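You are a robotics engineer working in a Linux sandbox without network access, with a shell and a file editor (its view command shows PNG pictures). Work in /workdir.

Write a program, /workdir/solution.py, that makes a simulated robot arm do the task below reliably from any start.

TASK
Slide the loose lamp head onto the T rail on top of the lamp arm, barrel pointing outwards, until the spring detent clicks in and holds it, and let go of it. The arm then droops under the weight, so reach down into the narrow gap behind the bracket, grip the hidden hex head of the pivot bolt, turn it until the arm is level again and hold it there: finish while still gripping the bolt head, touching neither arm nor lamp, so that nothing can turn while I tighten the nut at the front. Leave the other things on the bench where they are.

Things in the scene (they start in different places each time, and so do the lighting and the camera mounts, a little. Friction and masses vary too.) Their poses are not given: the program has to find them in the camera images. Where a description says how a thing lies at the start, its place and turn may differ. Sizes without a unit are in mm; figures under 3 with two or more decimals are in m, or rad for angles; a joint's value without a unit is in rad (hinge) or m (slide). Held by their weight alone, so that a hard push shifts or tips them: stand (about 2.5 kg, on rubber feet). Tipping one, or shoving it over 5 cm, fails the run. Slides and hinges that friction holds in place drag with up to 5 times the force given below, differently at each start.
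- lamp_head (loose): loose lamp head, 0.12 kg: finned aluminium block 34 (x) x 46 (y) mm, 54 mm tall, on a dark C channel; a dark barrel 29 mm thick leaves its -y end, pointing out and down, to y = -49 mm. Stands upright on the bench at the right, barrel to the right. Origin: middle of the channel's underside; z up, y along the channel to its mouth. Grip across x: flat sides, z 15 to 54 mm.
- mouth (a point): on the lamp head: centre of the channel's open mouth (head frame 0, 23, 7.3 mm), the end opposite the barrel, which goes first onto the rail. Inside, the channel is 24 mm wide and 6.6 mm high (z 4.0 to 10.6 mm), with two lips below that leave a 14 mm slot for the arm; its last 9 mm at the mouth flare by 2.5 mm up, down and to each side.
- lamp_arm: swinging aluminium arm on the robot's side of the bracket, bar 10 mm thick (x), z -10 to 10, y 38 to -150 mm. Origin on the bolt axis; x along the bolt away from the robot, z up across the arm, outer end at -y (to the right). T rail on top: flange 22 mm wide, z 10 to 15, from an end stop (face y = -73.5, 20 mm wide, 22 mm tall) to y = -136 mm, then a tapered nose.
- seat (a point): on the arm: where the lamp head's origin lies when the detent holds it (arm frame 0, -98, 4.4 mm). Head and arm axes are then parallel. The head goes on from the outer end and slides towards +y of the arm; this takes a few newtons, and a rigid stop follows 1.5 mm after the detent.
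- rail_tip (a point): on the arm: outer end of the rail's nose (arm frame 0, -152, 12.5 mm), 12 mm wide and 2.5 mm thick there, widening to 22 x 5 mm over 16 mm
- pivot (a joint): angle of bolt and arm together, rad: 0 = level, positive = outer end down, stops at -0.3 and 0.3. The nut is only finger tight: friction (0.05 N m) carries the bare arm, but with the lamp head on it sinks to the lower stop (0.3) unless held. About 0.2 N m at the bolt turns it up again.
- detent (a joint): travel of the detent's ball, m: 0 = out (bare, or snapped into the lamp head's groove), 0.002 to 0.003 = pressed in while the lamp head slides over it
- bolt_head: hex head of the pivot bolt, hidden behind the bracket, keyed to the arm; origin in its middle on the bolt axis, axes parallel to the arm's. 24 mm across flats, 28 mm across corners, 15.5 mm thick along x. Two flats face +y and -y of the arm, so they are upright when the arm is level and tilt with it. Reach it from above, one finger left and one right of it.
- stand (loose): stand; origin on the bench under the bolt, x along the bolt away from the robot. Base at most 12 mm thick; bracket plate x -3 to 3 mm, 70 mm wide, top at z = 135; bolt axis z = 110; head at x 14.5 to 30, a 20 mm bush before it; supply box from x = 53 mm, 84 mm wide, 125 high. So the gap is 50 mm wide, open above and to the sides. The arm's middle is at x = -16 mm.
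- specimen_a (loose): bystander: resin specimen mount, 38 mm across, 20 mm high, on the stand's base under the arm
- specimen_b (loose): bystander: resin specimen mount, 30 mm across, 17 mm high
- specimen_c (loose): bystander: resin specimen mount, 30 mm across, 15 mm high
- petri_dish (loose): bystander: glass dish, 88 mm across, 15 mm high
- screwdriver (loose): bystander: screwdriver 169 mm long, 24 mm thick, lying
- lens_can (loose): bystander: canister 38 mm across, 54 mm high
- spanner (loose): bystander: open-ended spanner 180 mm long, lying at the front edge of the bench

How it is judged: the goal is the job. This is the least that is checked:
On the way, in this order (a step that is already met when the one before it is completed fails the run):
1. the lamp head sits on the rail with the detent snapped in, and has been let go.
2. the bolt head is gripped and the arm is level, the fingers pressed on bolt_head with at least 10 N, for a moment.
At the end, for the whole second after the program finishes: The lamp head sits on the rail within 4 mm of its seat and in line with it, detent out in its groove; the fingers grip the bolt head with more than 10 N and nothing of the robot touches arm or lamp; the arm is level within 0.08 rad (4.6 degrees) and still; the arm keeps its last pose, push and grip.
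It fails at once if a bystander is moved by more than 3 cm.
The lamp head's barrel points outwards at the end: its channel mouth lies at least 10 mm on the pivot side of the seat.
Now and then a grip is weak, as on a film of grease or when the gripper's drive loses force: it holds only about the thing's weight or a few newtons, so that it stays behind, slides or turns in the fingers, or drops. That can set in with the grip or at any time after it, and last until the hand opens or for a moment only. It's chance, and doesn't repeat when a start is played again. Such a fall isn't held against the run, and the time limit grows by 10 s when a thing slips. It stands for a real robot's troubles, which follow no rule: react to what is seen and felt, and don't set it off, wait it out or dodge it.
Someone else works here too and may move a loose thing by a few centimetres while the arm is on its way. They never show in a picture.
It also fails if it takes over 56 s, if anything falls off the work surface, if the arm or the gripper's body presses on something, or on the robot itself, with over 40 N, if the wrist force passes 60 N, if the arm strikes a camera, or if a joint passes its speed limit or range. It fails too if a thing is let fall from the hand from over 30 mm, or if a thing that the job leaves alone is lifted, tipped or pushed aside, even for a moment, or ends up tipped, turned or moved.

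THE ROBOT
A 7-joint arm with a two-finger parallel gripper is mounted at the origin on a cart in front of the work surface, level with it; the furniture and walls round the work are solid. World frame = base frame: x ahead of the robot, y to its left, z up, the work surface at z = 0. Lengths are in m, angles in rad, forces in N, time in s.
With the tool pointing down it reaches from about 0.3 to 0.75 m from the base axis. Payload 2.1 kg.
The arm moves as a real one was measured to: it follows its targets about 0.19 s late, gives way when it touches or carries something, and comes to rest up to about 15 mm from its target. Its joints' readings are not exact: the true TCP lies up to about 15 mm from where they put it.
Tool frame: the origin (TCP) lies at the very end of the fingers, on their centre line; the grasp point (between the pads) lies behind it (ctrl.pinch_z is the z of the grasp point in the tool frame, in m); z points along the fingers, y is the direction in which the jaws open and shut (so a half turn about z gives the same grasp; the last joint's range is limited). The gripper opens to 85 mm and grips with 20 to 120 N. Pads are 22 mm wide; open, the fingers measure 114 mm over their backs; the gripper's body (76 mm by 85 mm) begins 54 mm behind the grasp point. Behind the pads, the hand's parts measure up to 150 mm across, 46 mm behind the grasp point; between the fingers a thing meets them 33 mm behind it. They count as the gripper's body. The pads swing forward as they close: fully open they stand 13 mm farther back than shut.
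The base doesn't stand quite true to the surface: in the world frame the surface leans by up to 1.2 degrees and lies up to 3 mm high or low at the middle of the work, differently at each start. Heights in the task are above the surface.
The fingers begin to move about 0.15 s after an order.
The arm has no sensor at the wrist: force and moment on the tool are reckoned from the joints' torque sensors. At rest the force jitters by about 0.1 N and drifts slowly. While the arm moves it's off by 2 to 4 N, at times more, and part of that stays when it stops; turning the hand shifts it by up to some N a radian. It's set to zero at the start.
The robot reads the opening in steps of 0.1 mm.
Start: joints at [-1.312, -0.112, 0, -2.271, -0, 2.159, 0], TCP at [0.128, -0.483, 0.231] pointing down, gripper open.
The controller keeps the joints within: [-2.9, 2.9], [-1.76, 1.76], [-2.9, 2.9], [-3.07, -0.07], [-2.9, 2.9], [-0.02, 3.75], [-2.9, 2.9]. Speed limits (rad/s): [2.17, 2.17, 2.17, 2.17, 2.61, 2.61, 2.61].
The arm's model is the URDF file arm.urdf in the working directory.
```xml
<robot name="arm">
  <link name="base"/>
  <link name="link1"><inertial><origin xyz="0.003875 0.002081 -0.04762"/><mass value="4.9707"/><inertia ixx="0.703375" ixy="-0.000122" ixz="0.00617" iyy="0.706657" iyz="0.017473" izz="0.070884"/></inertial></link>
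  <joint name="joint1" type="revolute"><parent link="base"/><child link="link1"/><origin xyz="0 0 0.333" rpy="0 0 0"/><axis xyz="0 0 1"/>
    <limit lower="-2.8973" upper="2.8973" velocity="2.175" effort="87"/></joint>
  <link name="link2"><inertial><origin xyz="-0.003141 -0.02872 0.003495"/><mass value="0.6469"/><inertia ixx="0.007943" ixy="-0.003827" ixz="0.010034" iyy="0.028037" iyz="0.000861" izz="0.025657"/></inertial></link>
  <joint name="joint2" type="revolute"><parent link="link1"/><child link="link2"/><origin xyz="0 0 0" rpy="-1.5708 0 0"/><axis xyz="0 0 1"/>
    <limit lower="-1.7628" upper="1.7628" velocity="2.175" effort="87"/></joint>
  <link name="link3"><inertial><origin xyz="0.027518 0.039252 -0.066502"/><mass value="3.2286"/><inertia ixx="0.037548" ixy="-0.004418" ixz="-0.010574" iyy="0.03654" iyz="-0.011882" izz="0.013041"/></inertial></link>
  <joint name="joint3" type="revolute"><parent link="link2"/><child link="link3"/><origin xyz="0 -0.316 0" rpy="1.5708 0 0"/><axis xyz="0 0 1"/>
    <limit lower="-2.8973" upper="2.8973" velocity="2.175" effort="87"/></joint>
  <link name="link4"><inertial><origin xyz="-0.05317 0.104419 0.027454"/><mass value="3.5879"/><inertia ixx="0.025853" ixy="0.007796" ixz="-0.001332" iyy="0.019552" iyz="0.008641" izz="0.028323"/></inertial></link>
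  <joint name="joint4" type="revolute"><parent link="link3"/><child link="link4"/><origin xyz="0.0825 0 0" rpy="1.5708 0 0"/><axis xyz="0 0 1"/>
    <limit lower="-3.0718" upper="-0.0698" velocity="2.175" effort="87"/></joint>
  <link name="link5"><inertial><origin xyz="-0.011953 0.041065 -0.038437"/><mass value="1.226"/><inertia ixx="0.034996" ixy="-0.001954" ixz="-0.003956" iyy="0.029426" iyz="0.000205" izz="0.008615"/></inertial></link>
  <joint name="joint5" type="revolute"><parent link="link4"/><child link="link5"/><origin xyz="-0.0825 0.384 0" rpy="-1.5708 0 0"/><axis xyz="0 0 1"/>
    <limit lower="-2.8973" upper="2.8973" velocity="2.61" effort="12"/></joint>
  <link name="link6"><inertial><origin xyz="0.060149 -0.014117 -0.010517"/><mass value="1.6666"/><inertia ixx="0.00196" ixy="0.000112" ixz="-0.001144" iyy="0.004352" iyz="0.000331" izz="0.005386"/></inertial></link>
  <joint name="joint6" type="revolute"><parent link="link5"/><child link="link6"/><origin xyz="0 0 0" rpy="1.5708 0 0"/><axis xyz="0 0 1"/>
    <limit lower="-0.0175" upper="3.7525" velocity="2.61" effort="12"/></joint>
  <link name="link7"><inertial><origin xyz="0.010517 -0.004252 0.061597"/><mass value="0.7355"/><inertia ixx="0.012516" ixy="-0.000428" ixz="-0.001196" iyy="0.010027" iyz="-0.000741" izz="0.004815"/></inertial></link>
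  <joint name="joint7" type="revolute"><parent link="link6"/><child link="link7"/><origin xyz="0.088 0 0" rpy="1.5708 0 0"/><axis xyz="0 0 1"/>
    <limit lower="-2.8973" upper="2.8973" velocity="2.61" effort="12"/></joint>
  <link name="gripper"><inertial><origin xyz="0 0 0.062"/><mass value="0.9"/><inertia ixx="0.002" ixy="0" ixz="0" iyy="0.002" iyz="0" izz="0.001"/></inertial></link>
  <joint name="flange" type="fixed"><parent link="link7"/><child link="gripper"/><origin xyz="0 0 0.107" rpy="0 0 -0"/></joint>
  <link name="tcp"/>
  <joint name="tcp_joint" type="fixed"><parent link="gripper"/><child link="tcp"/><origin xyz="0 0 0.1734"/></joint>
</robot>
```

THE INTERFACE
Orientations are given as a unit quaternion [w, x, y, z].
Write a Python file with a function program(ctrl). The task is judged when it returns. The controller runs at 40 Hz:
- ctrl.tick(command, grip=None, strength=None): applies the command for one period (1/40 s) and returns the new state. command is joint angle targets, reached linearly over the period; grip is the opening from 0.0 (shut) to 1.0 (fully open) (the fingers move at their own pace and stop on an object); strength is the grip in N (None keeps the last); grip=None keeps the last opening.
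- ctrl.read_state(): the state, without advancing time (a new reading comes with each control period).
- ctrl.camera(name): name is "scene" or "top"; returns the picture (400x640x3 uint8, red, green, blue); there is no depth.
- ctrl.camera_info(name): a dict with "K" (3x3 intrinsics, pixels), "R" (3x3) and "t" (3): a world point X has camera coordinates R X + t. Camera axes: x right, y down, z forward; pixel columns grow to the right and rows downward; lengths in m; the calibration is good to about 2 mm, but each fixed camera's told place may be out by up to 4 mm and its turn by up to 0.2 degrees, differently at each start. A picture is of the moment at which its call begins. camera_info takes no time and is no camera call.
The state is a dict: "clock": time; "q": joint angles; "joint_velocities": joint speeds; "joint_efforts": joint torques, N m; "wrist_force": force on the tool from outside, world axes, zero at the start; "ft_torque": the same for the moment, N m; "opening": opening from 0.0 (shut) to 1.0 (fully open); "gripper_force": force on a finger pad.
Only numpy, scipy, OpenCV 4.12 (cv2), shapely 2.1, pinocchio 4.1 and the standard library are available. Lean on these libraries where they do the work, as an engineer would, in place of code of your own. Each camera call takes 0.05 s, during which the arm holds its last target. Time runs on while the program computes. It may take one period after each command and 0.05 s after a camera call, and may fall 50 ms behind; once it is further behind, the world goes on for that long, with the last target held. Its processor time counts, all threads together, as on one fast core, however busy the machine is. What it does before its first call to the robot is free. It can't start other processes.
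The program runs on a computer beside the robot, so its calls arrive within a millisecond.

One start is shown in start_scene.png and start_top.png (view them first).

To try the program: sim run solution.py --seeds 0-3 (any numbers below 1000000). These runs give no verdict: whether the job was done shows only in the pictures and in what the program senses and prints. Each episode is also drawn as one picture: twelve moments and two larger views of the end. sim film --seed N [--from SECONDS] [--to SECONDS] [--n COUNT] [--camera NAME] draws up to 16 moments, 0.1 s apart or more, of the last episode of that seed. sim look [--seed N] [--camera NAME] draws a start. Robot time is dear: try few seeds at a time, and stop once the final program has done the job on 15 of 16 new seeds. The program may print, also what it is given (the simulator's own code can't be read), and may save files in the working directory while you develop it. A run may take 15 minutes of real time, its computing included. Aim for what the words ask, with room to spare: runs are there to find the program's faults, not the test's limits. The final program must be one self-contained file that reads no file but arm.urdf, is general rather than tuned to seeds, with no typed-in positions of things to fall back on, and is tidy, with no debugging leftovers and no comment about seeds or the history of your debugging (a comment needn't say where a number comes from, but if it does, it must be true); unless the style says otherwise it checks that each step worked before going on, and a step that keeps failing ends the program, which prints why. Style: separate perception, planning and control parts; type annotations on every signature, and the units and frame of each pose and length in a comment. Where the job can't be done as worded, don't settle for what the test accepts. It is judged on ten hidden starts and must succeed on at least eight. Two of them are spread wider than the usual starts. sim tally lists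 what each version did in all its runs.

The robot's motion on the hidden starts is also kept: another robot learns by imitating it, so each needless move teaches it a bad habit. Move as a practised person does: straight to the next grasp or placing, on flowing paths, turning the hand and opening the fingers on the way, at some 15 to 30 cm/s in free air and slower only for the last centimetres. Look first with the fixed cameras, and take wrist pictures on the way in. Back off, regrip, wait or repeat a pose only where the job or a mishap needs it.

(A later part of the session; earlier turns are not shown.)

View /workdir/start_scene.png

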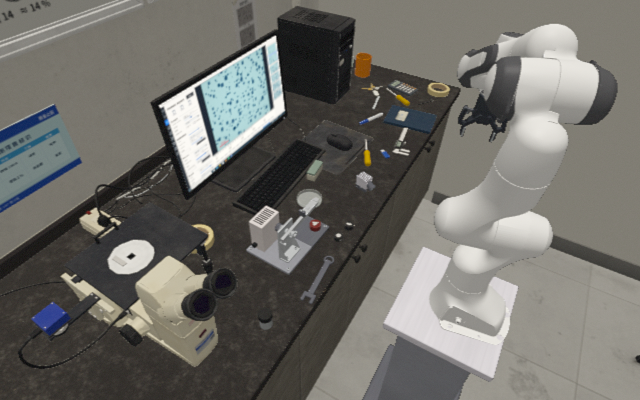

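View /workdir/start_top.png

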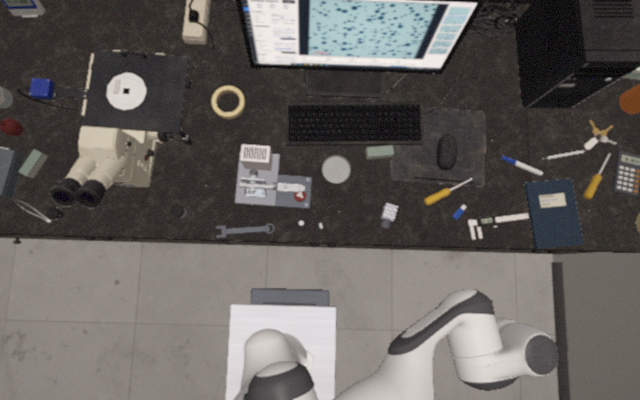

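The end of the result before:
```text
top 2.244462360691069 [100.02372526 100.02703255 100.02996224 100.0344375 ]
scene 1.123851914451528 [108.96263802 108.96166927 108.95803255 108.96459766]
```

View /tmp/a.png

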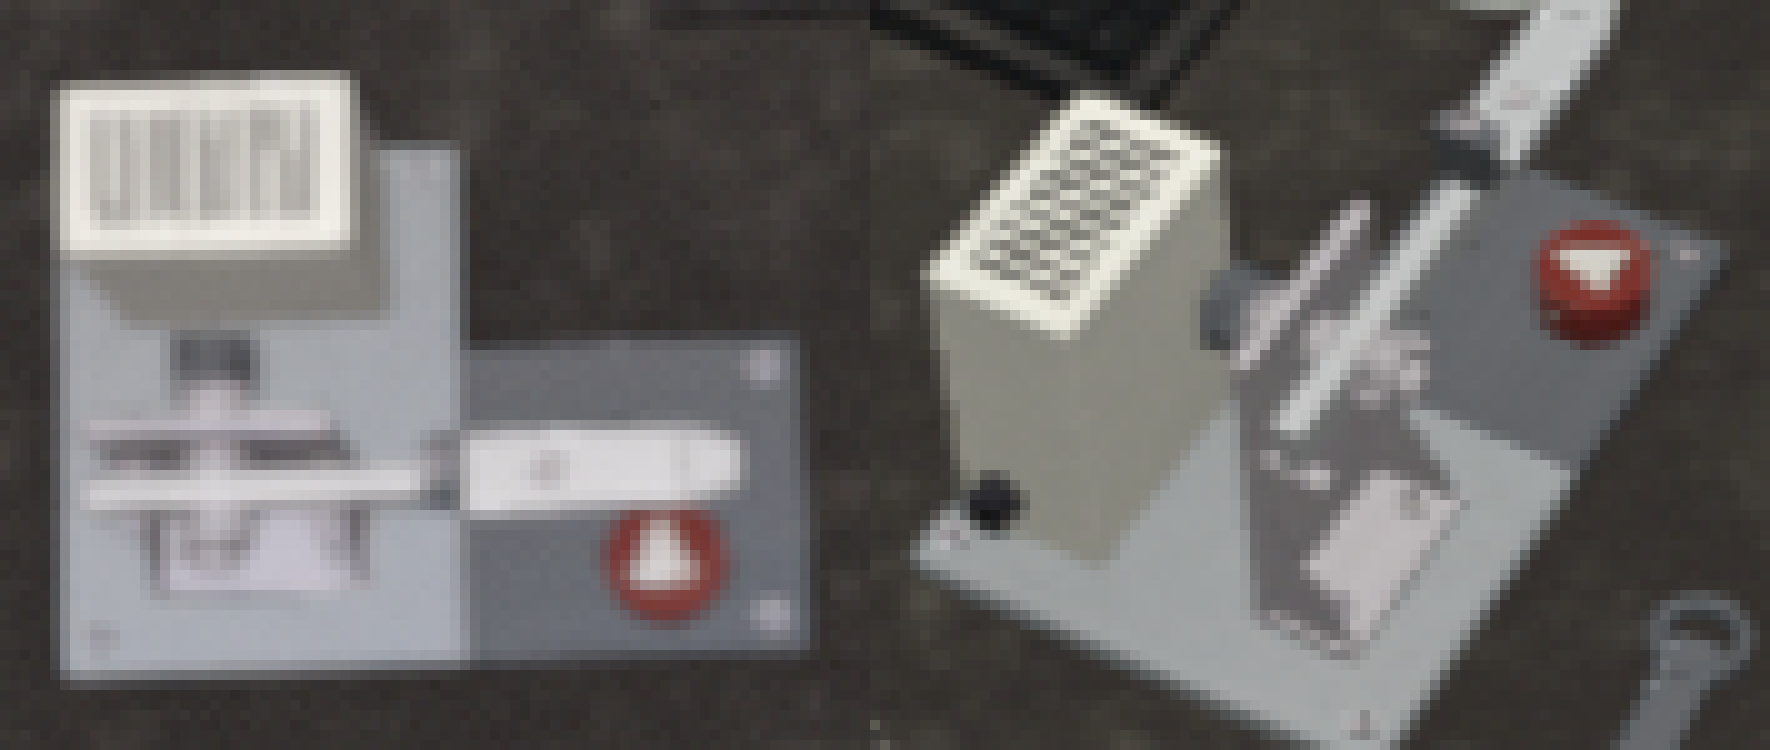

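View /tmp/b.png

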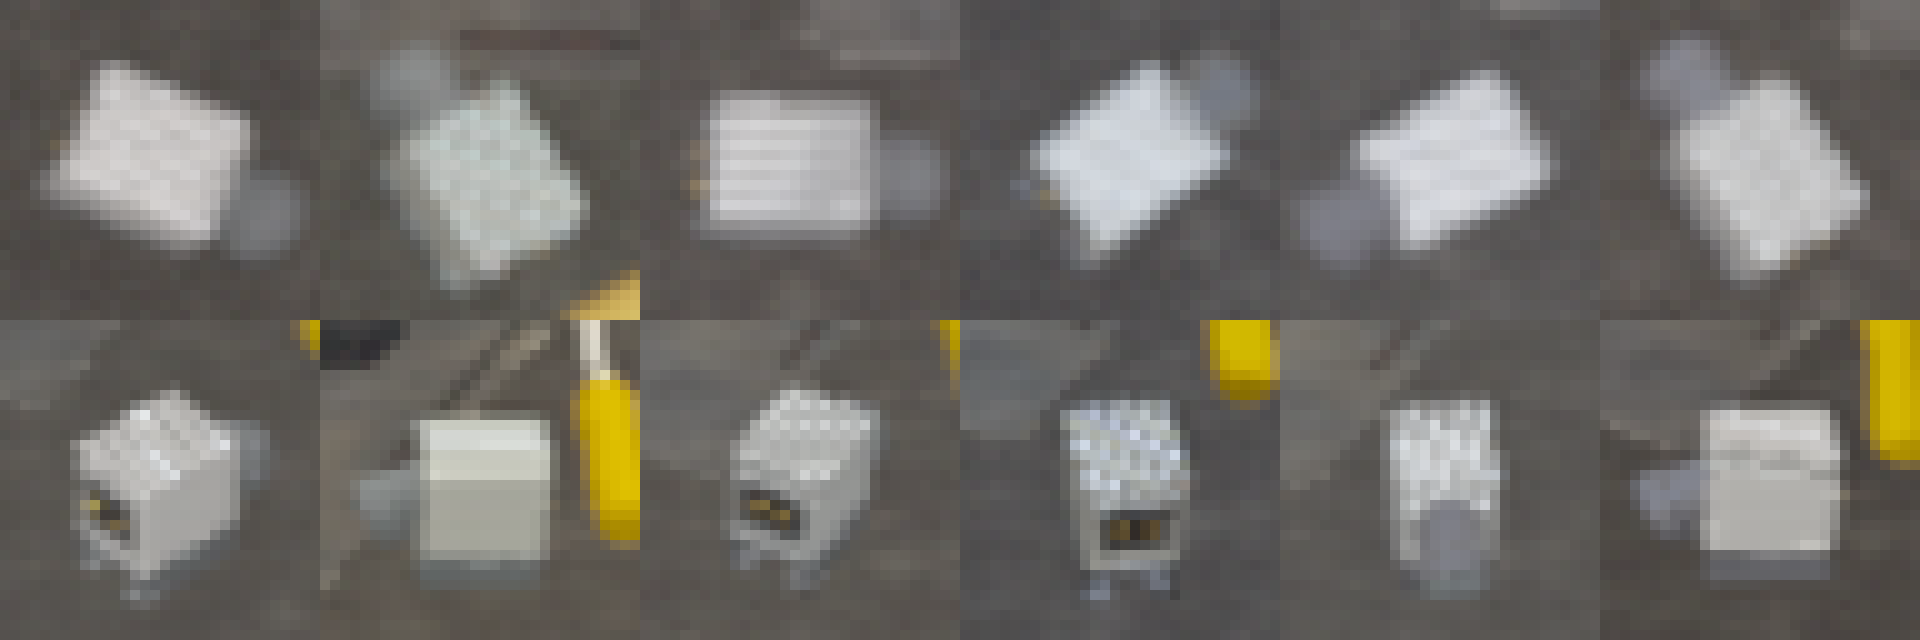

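```bash
cd /workdir; cat > dev/rc.py <<'E'
"""dev renderer for measuring dimensions"""
import cv2,pickle,numpy as np
from scipy.spatial.transform import Rotation as Rot
cv2.setNumThreads(1)
SS=6
def T(p=(0,0,0),rv=(0,0,0)):
    M=np.eye(4);M[:3,:3]=Rot.from_rotvec(rv).as_matrix();M[:3,3]=p;return M
class Solid:
    def __init__(s,a,b,grey):
        a=np.array(a,float)/1e3;b=np.array(b,float)/1e3;n=len(a)
        s.v=np.vstack([a,b]);s.f=[np.arange(n),np.arange(n,2*n)]+[np.array([i,(i+1)%n,n+(i+1)%n,n+i]) for i in range(n)]
        s.c=np.array([s.v[f].mean(0) for f in s.f]);N=np.array([np.cross(s.v[f[1]]-s.v[f[0]],s.v[f[2]]-s.v[f[1]]) for f in s.f])
        N/=np.linalg.norm(N,axis=1)[:,None]+1e-15;s.n=N*np.sign(((s.c-s.v.mean(0))*N).sum(1))[:,None];s.grey=grey
def box(x0,x1,y0,y1,z0,z1,g):
    r=[(x0,y0),(x1,y0),(x1,y1),(x0,y1)];return Solid([(*p,z0) for p in r],[(*p,z1) for p in r],g)
def rod(p,q,r,g,n=8,ph=0.):
    p=np.array(p,float);q=np.array(q,float);d=(q-p)/np.linalg.norm(q-p)
    u=np.cross(d,[0,0,1.]) if abs(d[2])<.99 else np.array([1.,0,0]);u/=np.linalg.norm(u);w=np.cross(d,u)
    a=np.arange(n)*2*np.pi/n+ph;R=r*(np.cos(a)[:,None]*u+np.sin(a)[:,None]*w);return Solid(p+R,q+R,g)
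class View:
    def __init__(s,img,info):
        s.img=np.asarray(img,np.float32).mean(2);s.K,s.R,s.t=info['K'],info['R'],info['t'];s.C=-s.R.T@s.t;s.bg=None
    def proj(s,X):
        c=(X@s.R.T+s.t)@s.K.T;return c[...,:2]/c[...,2:]
    def back(s,uv,z):
        d=s.R.T@np.linalg.solve(s.K,[*uv,1]);return s.C+d*(z-s.C[2])/d[2]
def labels(v,items,roi,sh=(0,0)):
    x0,y0,w,h=roi;L=np.zeros((h*SS,w*SS),np.uint8);k=1
    for so,M in items:
        uv=v.proj(so.v@M[:3,:3].T+M[:3,3])+sh;P=np.rint(((uv-[x0,y0]+.5)*SS-.5)*16).astype(np.int32)
        c=M[:3,:3].T@(v.C-M[:3,3]);vis=((c-so.c)*so.n).sum(1)>0
        for i in np.flatnonzero(vis): cv2.fillConvexPoly(L,P[so.f[i]],int(k+i),8,4)
        k+=len(so.f)
    return L,k
def cover(L,k,roi,sig):
    x0,y0,w,h=roi;idx=(np.arange(h*SS)[:,None]//SS*w+np.arange(w*SS)//SS)*k
    A=np.bincount((idx+L).ravel(),minlength=w*h*k).reshape(h,w,k).astype(np.float32)/SS**2
    return cv2.GaussianBlur(A,(5,5),sig).reshape(-1,k)
def shade(L,col,roi,sig,bg):
    lut=np.zeros((256,2),np.float32);lut[1:len(col),0]=col[1:];lut[0,1]=1
    a=cv2.GaussianBlur(cv2.resize(lut[L],roi[2:],interpolation=cv2.INTER_AREA),(5,5),sig).reshape(-1,2)
    return a[:,0]+a[:,1]*bg
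def roi_of(v,items,m=4):
    uv=np.vstack([v.proj(so.v@M[:3,:3].T+M[:3,3]) for so,M in items]);a=np.floor(uv.min(0)).astype(int)-m;b=np.ceil(uv.max(0)).astype(int)+m
    return (a[0],a[1],int(b[0]-a[0]),int(b[1]-a[1]))
def lin(v,fn,p,steps,sig,scale=15,roi=None):
    """fn(p)->(items,shift). returns H,g,cost,vis"""
    items,sh=fn(p);roi=roi or roi_of(v,items);x0,y0,w,h=roi;im=v.img[y0:y0+h,x0:x0+w];y=im.ravel()
    L,k=labels(v,items,roi,sh);A=cover(L,k,roi,sig)
    sil=(A[:,0].reshape(h,w)<.97).astype(np.uint8);m=cv2.dilate(sil,np.ones((3,3)))
    if v.bg is None: bg=cv2.inpaint(im.astype(np.uint8),m,2,cv2.INPAINT_TELEA).ravel().astype(np.float32)
    else: bg=v.bg[y0:y0+h,x0:x0+w].ravel()
    m=cv2.dilate(m,np.ones((3,3))).ravel().astype(float)
    pr=np.array([0]+[so.grey for so,M in items for f in so.f],float);W=m.copy();B=A[:,1:];yy=y-A[:,0]*bg
    for it in range(3):
        c=np.linalg.solve((B.T*W)@B+.05*np.eye(k-1),B.T@(W*yy)+.05*pr[1:]);c=np.clip(c,0,255);r=yy-B@c;W=m/(1+(r/scale)**2)
    col=np.r_[0,c];J=np.zeros((len(y),len(p)))
    for i,s in enumerate(steps):
        if not s: continue
        o=[]
        for sg in(1,-1):
            q=p.copy();q[i]+=sg*s;it,sh=fn(q);o.append(shade(labels(v,it,roi,sh)[0],col,roi,sig,bg))
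        J[:,i]=(o[0]-o[1])/(2*s)
    # project out colours
    J-=B@np.linalg.solve((B.T*W)@B+.05*np.eye(k-1),(B.T*W)@J)
    return (J.T*W)@J,J.T@(W*r),(m*np.log1p((r/scale)**2)).sum()/m.sum(),np.hstack([im,(y-r).reshape(h,w),128+2*(r*m).reshape(h,w)]),col
def load(s):
    d=pickle.load(open(f'data/s{s}.pkl','rb'));return [View(np.mean(d[n],0),d[n+'_info']) for n in('top','scene')]
def sheet(ims,f,cols,fn):
    h=max(i.shape[0] for i in ims);w=max(i.shape[1] for i in ims)+2
    ims=[np.pad(i,((0,h-i.shape[0]),(0,w-i.shape[1]))+((0,0),)*(i.ndim-2)) for i in ims]
    while len(ims)%cols: ims.append(ims[0]*0)
    cv2.imwrite(fn,cv2.resize(np.clip(np.vstack([np.hstack(ims[i:i+cols]) for i in range(0,len(ims),cols)]),0,255).astype(np.uint8),None,fx=f,fy=f,interpolation=0))
E
cat > dev/fitstand.py <<'E'
import sys;sys.path.insert(0,'dev')
from rc import *
D=dict(bx0=-65,bx1=105,by0=-62,by1=62,bz=10,ex0=-65,ex1=35,ey0=-168,ez=6,boxx1=103,vx0=61,vx1=95,vy=33,fx0=-40,fy=28,fz=16,stopy=-66,stopz1=32,stopz0=10,nutx=-33,nutr=11,boxx0=53,boxy=42,boxz=125,brz=135,bry=35,ax=-16,tip=-152)
def stand(d):
    g=type('o',(),d)
    S=[box(g.ex0,g.ex1,g.ey0,g.by0,0,g.ez,110),box(g.bx0,g.bx1,g.by0,g.by1,0,g.bz,160),box(g.boxx0,g.boxx1,-g.boxy,g.boxy,g.bz,g.boxz,180),box(g.vx0,g.vx1,-g.vy,g.vy,g.boxz-.1,g.boxz,170)]
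    A1=[rod((14.5,0,0),(30,0,0),13.86,90,6,np.pi/6),rod((3,0,0),(14.5,0,0),10,170)]
    S2=[box(-3,3,-g.bry,g.bry,g.bz,g.brz,150),box(g.fx0,-3,-g.fy,g.fy,g.bz,g.fz,190)]
    a=g.ax
    A2=[rod((-11,0,0),(-3,0,0),10,170),box(a-5,a+5,-150,38,-10,10,190),Solid([(a-11,-136,10),(a+11,-136,10),(a+11,-136,15),(a-11,-136,15)],[(a-6,g.tip,11.25),(a+6,g.tip,11.25),(a+6,g.tip,13.75),(a-6,g.tip,13.75)],200),box(a-11,a+11,-136,-73.5,10,15,200),box(a-10,a+10,-73.5,g.stopy,g.stopz0,g.stopz1,90),rod((g.nutx,0,0),(-21,0,0),g.nutr,170,6)]
    return S,A1,S2,A2
keys=list(D)
import functools
@functools.lru_cache(500)
def cs(t): return stand(dict(zip(keys,t)))
def mk(cam):
    def fn(p):
        S,A1,S2,A2=cs(tuple(p[9:]));M=T(p[:3],[p[5],p[6],0])@T(rv=[0,0,p[3]]);A=M@T([0,0,.11],[p[4],0,0])
        return [(s,M) for s in S]+[(s,A) for s in A1]+[(s,M) for s in S2]+[(s,A) for s in A2],(p[7:9] if cam else np.zeros(2))
    return fn
def detect(v):
    res=.003;xs=np.arange(.25,.75,res);ys=np.arange(-.3,.4,res);X=np.stack([*np.meshgrid(xs,ys,indexing='ij'),np.full((len(xs),len(ys)),.125)],-1)
    uv=v.proj(X).astype(np.float32);R=cv2.remap(v.img,uv[...,0],uv[...,1],1);best=(0,)
    for yaw in np.arange(-.5,.5,.05):
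        g=np.arange(-56,57)*res;x,y=np.meshgrid(g,g,indexing='ij');u=np.cos(yaw)*x+np.sin(yaw)*y;w=-np.sin(yaw)*x+np.cos(yaw)*y
        t=((abs(u-.078)<.025)&(abs(w)<.042))*1.+((abs(u+.016)<.011)&(abs(w+.11)<.038))+((abs(u+.016)<.005)&(abs(w+.015)<.052))
        m=cv2.dilate((t>0).astype(np.uint8),np.ones((7,7))).astype(np.float32);k=t/t.sum()-m/m.sum()
        s=cv2.filter2D(R,-1,k.astype(np.float32));i,j=np.unravel_index(s.argmax(),s.shape)
        if s[i,j]>best[0]:best=(s[i,j],xs[i],ys[j],yaw)
    return best
if __name__=='__main__':
    V=[load(s) for s in range(12)];P=[]
    for v in V:
        b=detect(v[0]);print(np.round(b,3));P.append(np.r_[b[1],b[2],0,b[3],0,0,0,0,0])
    d=np.array(list(D.values()),float);ps=[.001]*3+[.01,.01,.01,.01,.3,.3]
    prior=np.diag([0,0,1/.003**2,0,1/.3**2,1/.012**2,1/.012**2,1/1.5**2,1/1.5**2])*400
    from multiprocessing import Pool
    def job(a):
        s,p,st,sig=a;return [lin(V[s][c],mk(c),p,st,sig[c]) for c in(0,1)]
    pool=Pool(4)
    for it in range(22):
        free=it>=6;st=ps+[1. if free and (k not in('boxx0','boxy','boxz','brz','bry','ax','tip')) else 0 for k in keys]
        out=pool.map(job,[(s,np.r_[P[s],d],st,(.65,.45)) for s in range(12)])
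        n=len(d);H=np.zeros((108+n,108+n));g=np.zeros(108+n)
        for s,o in enumerate(out):
            ix=np.r_[9*s:9*s+9,108:108+n]
            for h,gg,*_ in o:H[np.ix_(ix,ix)]+=h;g[ix]+=gg
            H[9*s:9*s+9,9*s:9*s+9]+=prior;g[9*s:9*s+9]-=prior@P[s]
        H[108:,108:]+=np.eye(n)*30;x=np.linalg.solve(H,g)*1.3
        for s in range(12):P[s]+=x[9*s:9*s+9]
        d+=x[108:];print(it,np.mean([[c[2] for c in o] for o in out],0))
    np.set_printoptions(suppress=True,linewidth=150);print(np.round(P,4));print(dict(zip(keys,d.round(1).tolist())))
    pickle.dump((P,d),open('data/stand.pk','wb'))
    sheet([c[3] for o in out[1:5] for c in o],4,2,'/tmp/a.png')
E
time OMP_NUM_THREADS=1 OPENBLAS_NUM_THREADS=1 python dev/fitstand.py
```

View /tmp/a.png

```text
[36.093  0.559  0.201 -0.15 ]
[39.087  0.526  0.192  0.15 ]
[38.101  0.562  0.129 -0.15 ]
[37.253  0.493  0.129  0.05 ]
[38.394  0.556  0.156 -0.15 ]
[42.511  0.568  0.195 -0.1  ]
[36.916  0.526  0.207 -0.05 ]
[38.617  0.541  0.183 -0.1  ]
[37.631  0.553  0.186  0.1  ]
[39.708  0.49   0.192  0.1  ]
[33.285  0.529  0.162 -0.1  ]
[38.354  0.499  0.153 -0.15 ]
0 [0.43011142 0.6773535 ]
1 [0.36931303 0.60856747]
2 [0.34965387 0.56508725]
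3 [0.3398578 0.537832 ]
4 [0.33171426 0.51481733]
5 [0.32716429 0.49560164]
6 [0.32282618 0.47941439]
7 [0.23685227 0.4055034 ]
8 [0.19094263 0.35567914]
9 [0.17409186 0.32360267]
10 [0.17172538 0.31173108]
11 [0.17115055 0.3076314 ]
12 [0.17116764 0.3059092 ]
13 [0.171512   0.30488274]
14 [0.17119924 0.30542862]
15 [0.17144893 0.30516025]
16 [0.17132644 0.30562095]
17 [0.17131347 0.30504312]
18 [0.17126291 0.30515188]
19 [0.17109245 0.30517962]
20 [0.17089918 0.30544727]
21 [0.17070396 0.30507232]
[[ 0.5597  0.2005  0.0014 -0.1472 -0.0169  0.0072 -0.0044  3.0217  0.4824]
 [ 0.5272  0.194  -0.0069  0.136  -0.0763 -0.001   0.0129 -0.3876 -1.8347]
 [ 0.5644  0.1299 -0.0081 -0.1212 -0.0095  0.0148 -0.0115  1.4822  0.2375]
 [ 0.4962  0.1287 -0.0011  0.0268 -0.0332 -0.001  -0.0227 -1.2421  0.2369]
 [ 0.5534  0.1558 -0.001  -0.1235 -0.0081 -0.005   0.0122  0.5131 -1.3229]
 [ 0.5672  0.1954  0.0011 -0.0637  0.04    0.0104  0.0008 -0.2777 -0.6197]
 [ 0.5254  0.2067  0.0001 -0.035   0.0699  0.0001  0.0101 -2.3097 -0.6258]
 [ 0.5423  0.1838  0.0039 -0.0771 -0.0241  0.0147 -0.0133  0.1727  0.0447]
 [ 0.5534  0.1866 -0.0046  0.0883 -0.0145 -0.0032  0.003   0.1262 -1.5369]
 [ 0.4885  0.1903 -0.0014  0.0855 -0.0692 -0.0122  0.0085  1.3777  2.0284]
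 [ 0.5283  0.1643 -0.0014 -0.1051 -0.0665  0.0054  0.0107  0.3282 -0.5716]
 [ 0.5017  0.1518 -0.0097 -0.1403  0.0204 -0.0099 -0.0085 -0.2509 -1.25  ]]
{'bx0': -56.2, 'bx1': 109.0, 'by0': -62.4, 'by1': 63.8, 'bz': 10.9, 'ex0': -55.9, 'ex1': 43.9, 'ey0': -169.7, 'ez': 8.2, 'boxx1': 103.2, 'vx0': 61.8, 'vx1': 95.5, 'vy': 33.3, 'fx0': -32.6, 'fy': 26.8, 'fz': 19.1, 'stopy': -64.9, 'stopz1': 31.4, 'stopz0': 11.2, 'nutx': -35.4, 'nutr': 13.3, 'boxx0': 53.0, 'boxy': 42.0, 'boxz': 125.0, 'brz': 135.0, 'bry': 35.0, 'ax': -16.0, 'tip': -152.0}

real	0m29.932s
user	1m48.043s
sys	0m0.957s
```

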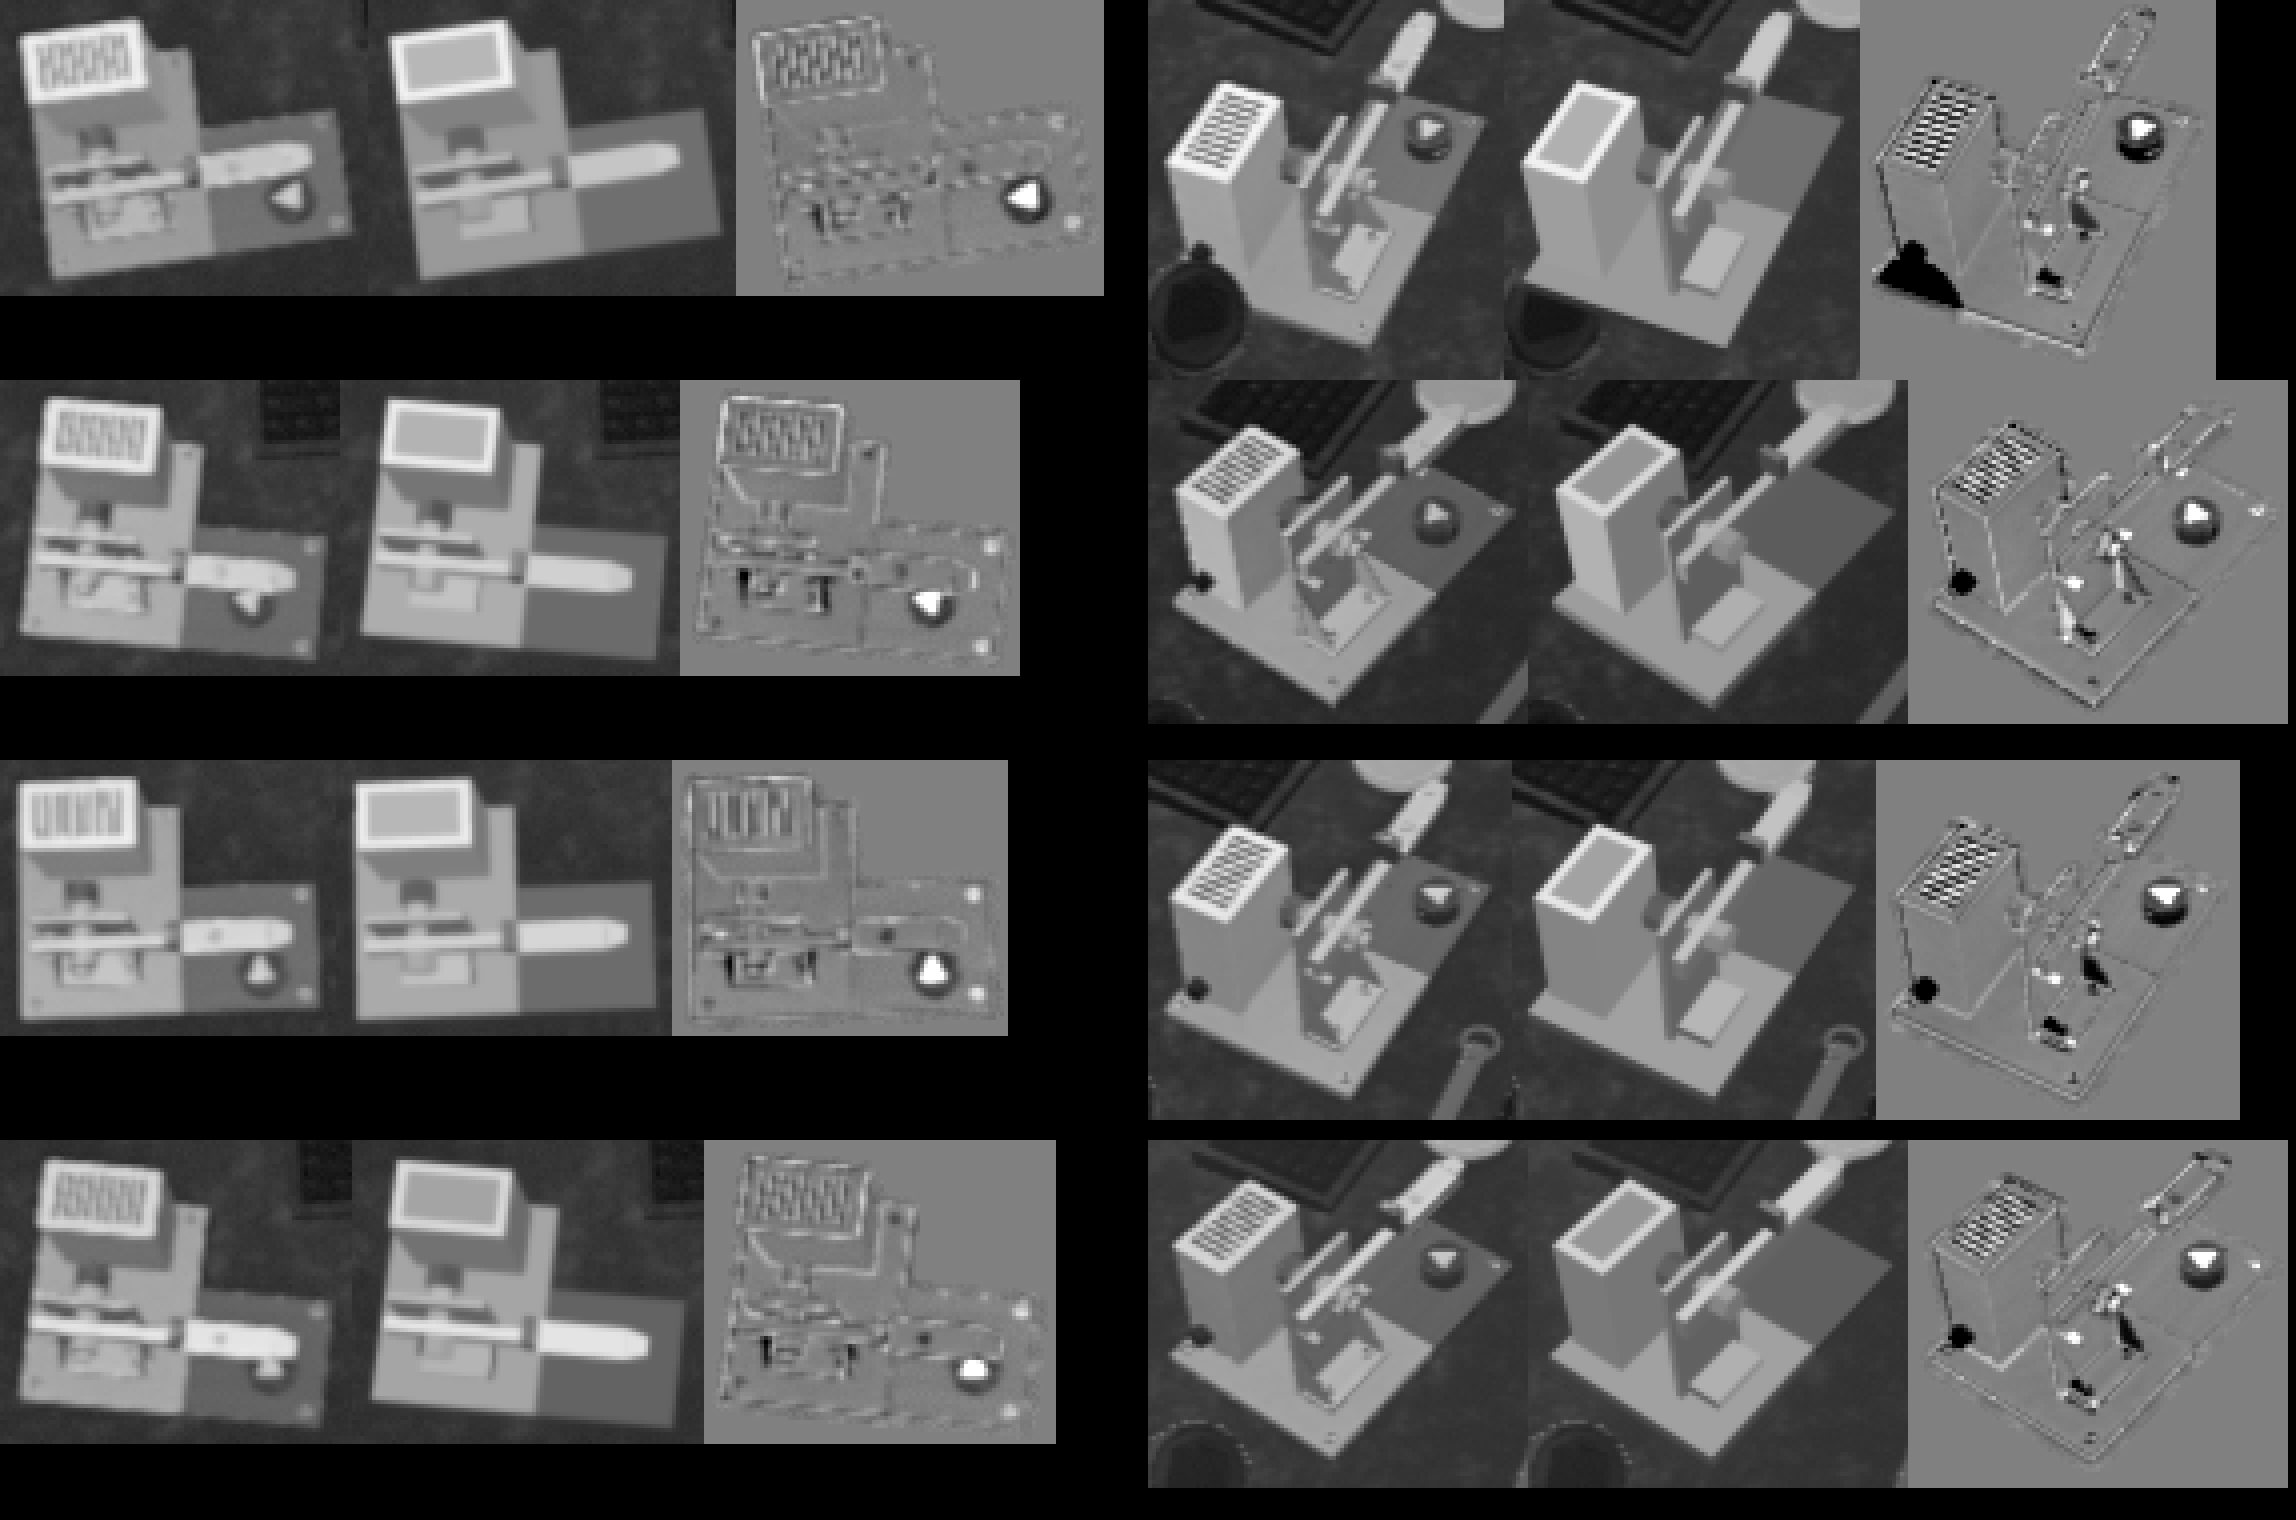

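```bash
cd /workdir; cat > dev/fithead.py <<'E'
import sys;sys.path.insert(0,'dev')
from rc import *
import functools
D=dict(zb=13,cx=15,cy0=-23,cy1=23,b0z=36,b1y=-42,b1z=24,br=14.5,kx=10,kz0=24,kz1=38,ky=25,hx=17,hy=23,hz=54)
keys=list(D)
@functools.lru_cache(500)
def cs(t):
    g=type('o',(),dict(zip(keys,t)))
    return [box(-g.cx,g.cx,g.cy0,g.cy1,0,g.zb,70),box(-g.hx,g.hx,-g.hy,g.hy,g.zb,g.hz,170),rod((0,-20,g.b0z),(0,g.b1y,g.b1z),g.br,85,8,np.pi/8),box(-g.kx,g.kx,g.hy,g.ky,g.kz0,g.kz1,60)]
def order(S,M,C):
    c=M[:3,:3].T@(C-M[:3,3]);o=[S[0]]
    if c[1]>-.023:o.append(S[2])
    o.append(S[1])
    if c[1]<=-.023:o.append(S[2])
    return o
def mk(v,cam):
    def fn(p):
        S=cs(tuple(p[6:]));M=T(p[:3],[0,0,p[3]]);o=order(S,M,v.C)
        c=M[:3,:3].T@(v.C-M[:3,3])
        o=o+[S[3]] if c[1]>.023 else [S[3]]+o
        return [(s,M) for s in o],(p[4:6] if cam else np.zeros(2))
    return fn
def detect(v):
    res=.003;xs=np.arange(.25,.75,res);ys=np.arange(-.55,0,res);X=np.stack([*np.meshgrid(xs,ys,indexing='ij'),np.full((len(xs),len(ys)),.05)],-1)
    uv=v.proj(X).astype(np.float32);R=cv2.remap(v.img,uv[...,0],uv[...,1],1);best=(0,)
    for yaw in np.arange(-np.pi,np.pi,np.pi/16):
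        g=np.arange(-20,21)*res;x,y=np.meshgrid(g,g,indexing='ij');u=np.cos(yaw)*x+np.sin(yaw)*y;w=-np.sin(yaw)*x+np.cos(yaw)*y
        t=np.maximum(((abs(u)<.017)&(abs(w)<.023))*1.,.3*((abs(u)<.013)&(abs(w+.034)<.013)))
        m=((abs(u)<.028)&(abs(w)<.052)).astype(np.float32)
        s=cv2.matchTemplate(R,t.astype(np.float32),cv2.TM_CCOEFF_NORMED,mask=m);i,j=np.unravel_index(s.argmax(),s.shape)
        if s[i,j]>best[0]:best=(s[i,j],xs[i+20],ys[j+20],yaw)
    return best
if __name__=='__main__':
    V=[load(s) for s in range(12)];P=[];PS,_=pickle.load(open('data/stand.pk','rb'))
    for v,ps in zip(V,PS):
        b=detect(v[0]);print(np.round(b,3));P.append(np.r_[b[1],b[2],ps[2]+ps[5]*(b[2]-ps[1])-ps[6]*(b[1]-ps[0]),b[3],ps[7:9]])
    P0=np.array(P)
    d=np.array(list(D.values()),float);ps=[.001]*3+[.04,.3,.3]
    prior=np.diag([0,0,1/.003**2,0,1/1.5**2,1/1.5**2])*400
    from multiprocessing import Pool
    def job(a):
        s,p,st,sig=a;return [lin(V[s][c],mk(V[s][c],c),p,st,sig[c],scale=25) for c in(0,1)]
    pool=Pool(4)
    for it in range(26):
        free=it>=8;st=ps+[1. if free  else 0 for k in keys]
        out=pool.map(job,[(s,np.r_[P[s],d],st,(.65,.4)) for s in range(12)])
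        n=len(d);H=np.zeros((72+n,72+n));g=np.zeros(72+n)
        for s,o in enumerate(out):
            ix=np.r_[6*s:6*s+6,72:72+n]
            for h,gg,*_ in o:H[np.ix_(ix,ix)]+=h;g[ix]+=gg
            H[6*s:6*s+6,6*s:6*s+6]+=prior;g[6*s:6*s+6]-=prior@(P[s]-P0[s])
        H[72:,72:]+=np.eye(n)*100;x=np.linalg.solve(H,g)
        for s in range(12):P[s]+=x[6*s:6*s+6]
        d+=x[72:]
    print(it,np.mean([[c[2] for c in o] for o in out],0))
    np.set_printoptions(suppress=True,linewidth=150);print(np.round(np.c_[P,P-P0],4));print(dict(zip(keys,d.round(1).tolist())))
    pickle.dump((P,d),open('data/head.pk','wb'))
    sheet([c[3] for o in out for c in o],6,4,'/tmp/a.png')
E
time OMP_NUM_THREADS=1 OPENBLAS_NUM_THREADS=1 python dev/fithead.py
```

View /tmp/a.png

```text
[ 0.87   0.481 -0.268 -0.393]
[ 0.855  0.499 -0.388  2.16 ]
[ 0.876  0.517 -0.286 -0.393]
[ 0.883  0.502 -0.307  0.   ]
[ 0.878  0.514 -0.256  0.   ]
[ 0.917  0.484 -0.283  0.589]
[ 0.91   0.49  -0.313 -2.553]
[ 0.907  0.547 -0.235 -2.749]
[ 0.866  0.52  -0.316 -0.785]
[ 0.904  0.406 -0.343  0.   ]
[ 0.896  0.466 -0.226  0.196]
[ 0.882  0.493 -0.289  2.16 ]
25 [0.06187733 0.12238686]
[[ 0.4812 -0.268  -0.0045 -0.4098  2.4668  0.2173  0.0002  0.     -0.0021 -0.0171 -0.5549 -0.2651]
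 [ 0.4999 -0.3898 -0.0015  2.0745 -1.185  -0.3446  0.0009 -0.0018  0.0045 -0.0853 -0.7974  1.4902]
 [ 0.5219 -0.2888 -0.0197 -0.2234  0.7759 -0.3858  0.0049 -0.0028 -0.0049  0.1693 -0.7064 -0.6233]
 [ 0.5043 -0.31   -0.0043 -0.0369 -1.0185 -0.8058  0.0023 -0.003  -0.0038 -0.0369  0.2236 -1.0427]
 [ 0.5124 -0.2555  0.0015 -0.0535  0.3778 -1.8547 -0.0016  0.0005 -0.     -0.0535 -0.1353 -0.5319]
 [ 0.4842 -0.2851 -0.0033  0.6127 -0.9141 -0.7513  0.0002 -0.0021  0.0005  0.0237 -0.6365 -0.1316]
 [ 0.4902 -0.3111  0.0012 -2.6322 -1.8322 -0.4164  0.0002  0.0019  0.0008 -0.0797  0.4775  0.2094]
 [ 0.5465 -0.2339 -0.0029 -2.6927  0.7499  0.193  -0.0005  0.0011 -0.0006  0.0562  0.5772  0.1482]
 [ 0.5214 -0.3172 -0.0007 -0.597   0.0649 -1.0447  0.0014 -0.0012  0.0023  0.1883 -0.0614  0.4922]
 [ 0.4062 -0.3424  0.0103  0.0277  0.3722  2.3234  0.0002  0.0006  0.0045  0.0277 -1.0056  0.295 ]
 [ 0.4672 -0.2283 -0.0031  0.2491  0.4314 -0.6384  0.0012 -0.0023 -0.0003  0.0527  0.1032 -0.0668]
 [ 0.4951 -0.291  -0.0075  2.116  -0.3    -1.5326  0.0021 -0.002  -0.0021 -0.0438 -0.049  -0.2826]]
{'zb': 15.2, 'cx': 17.3, 'cy0': -22.8, 'cy1': 22.7, 'b0z': 34.7, 'b1y': -43.9, 'b1z': 23.7, 'br': 13.4, 'kx': 13.2, 'kz0': 27.2, 'kz1': 42.5, 'ky': 27.1, 'hx': 18.6, 'hy': 23.0, 'hz': 52.2}

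real	0m6.083s
user	0m15.289s
sys	0m0.281s
```

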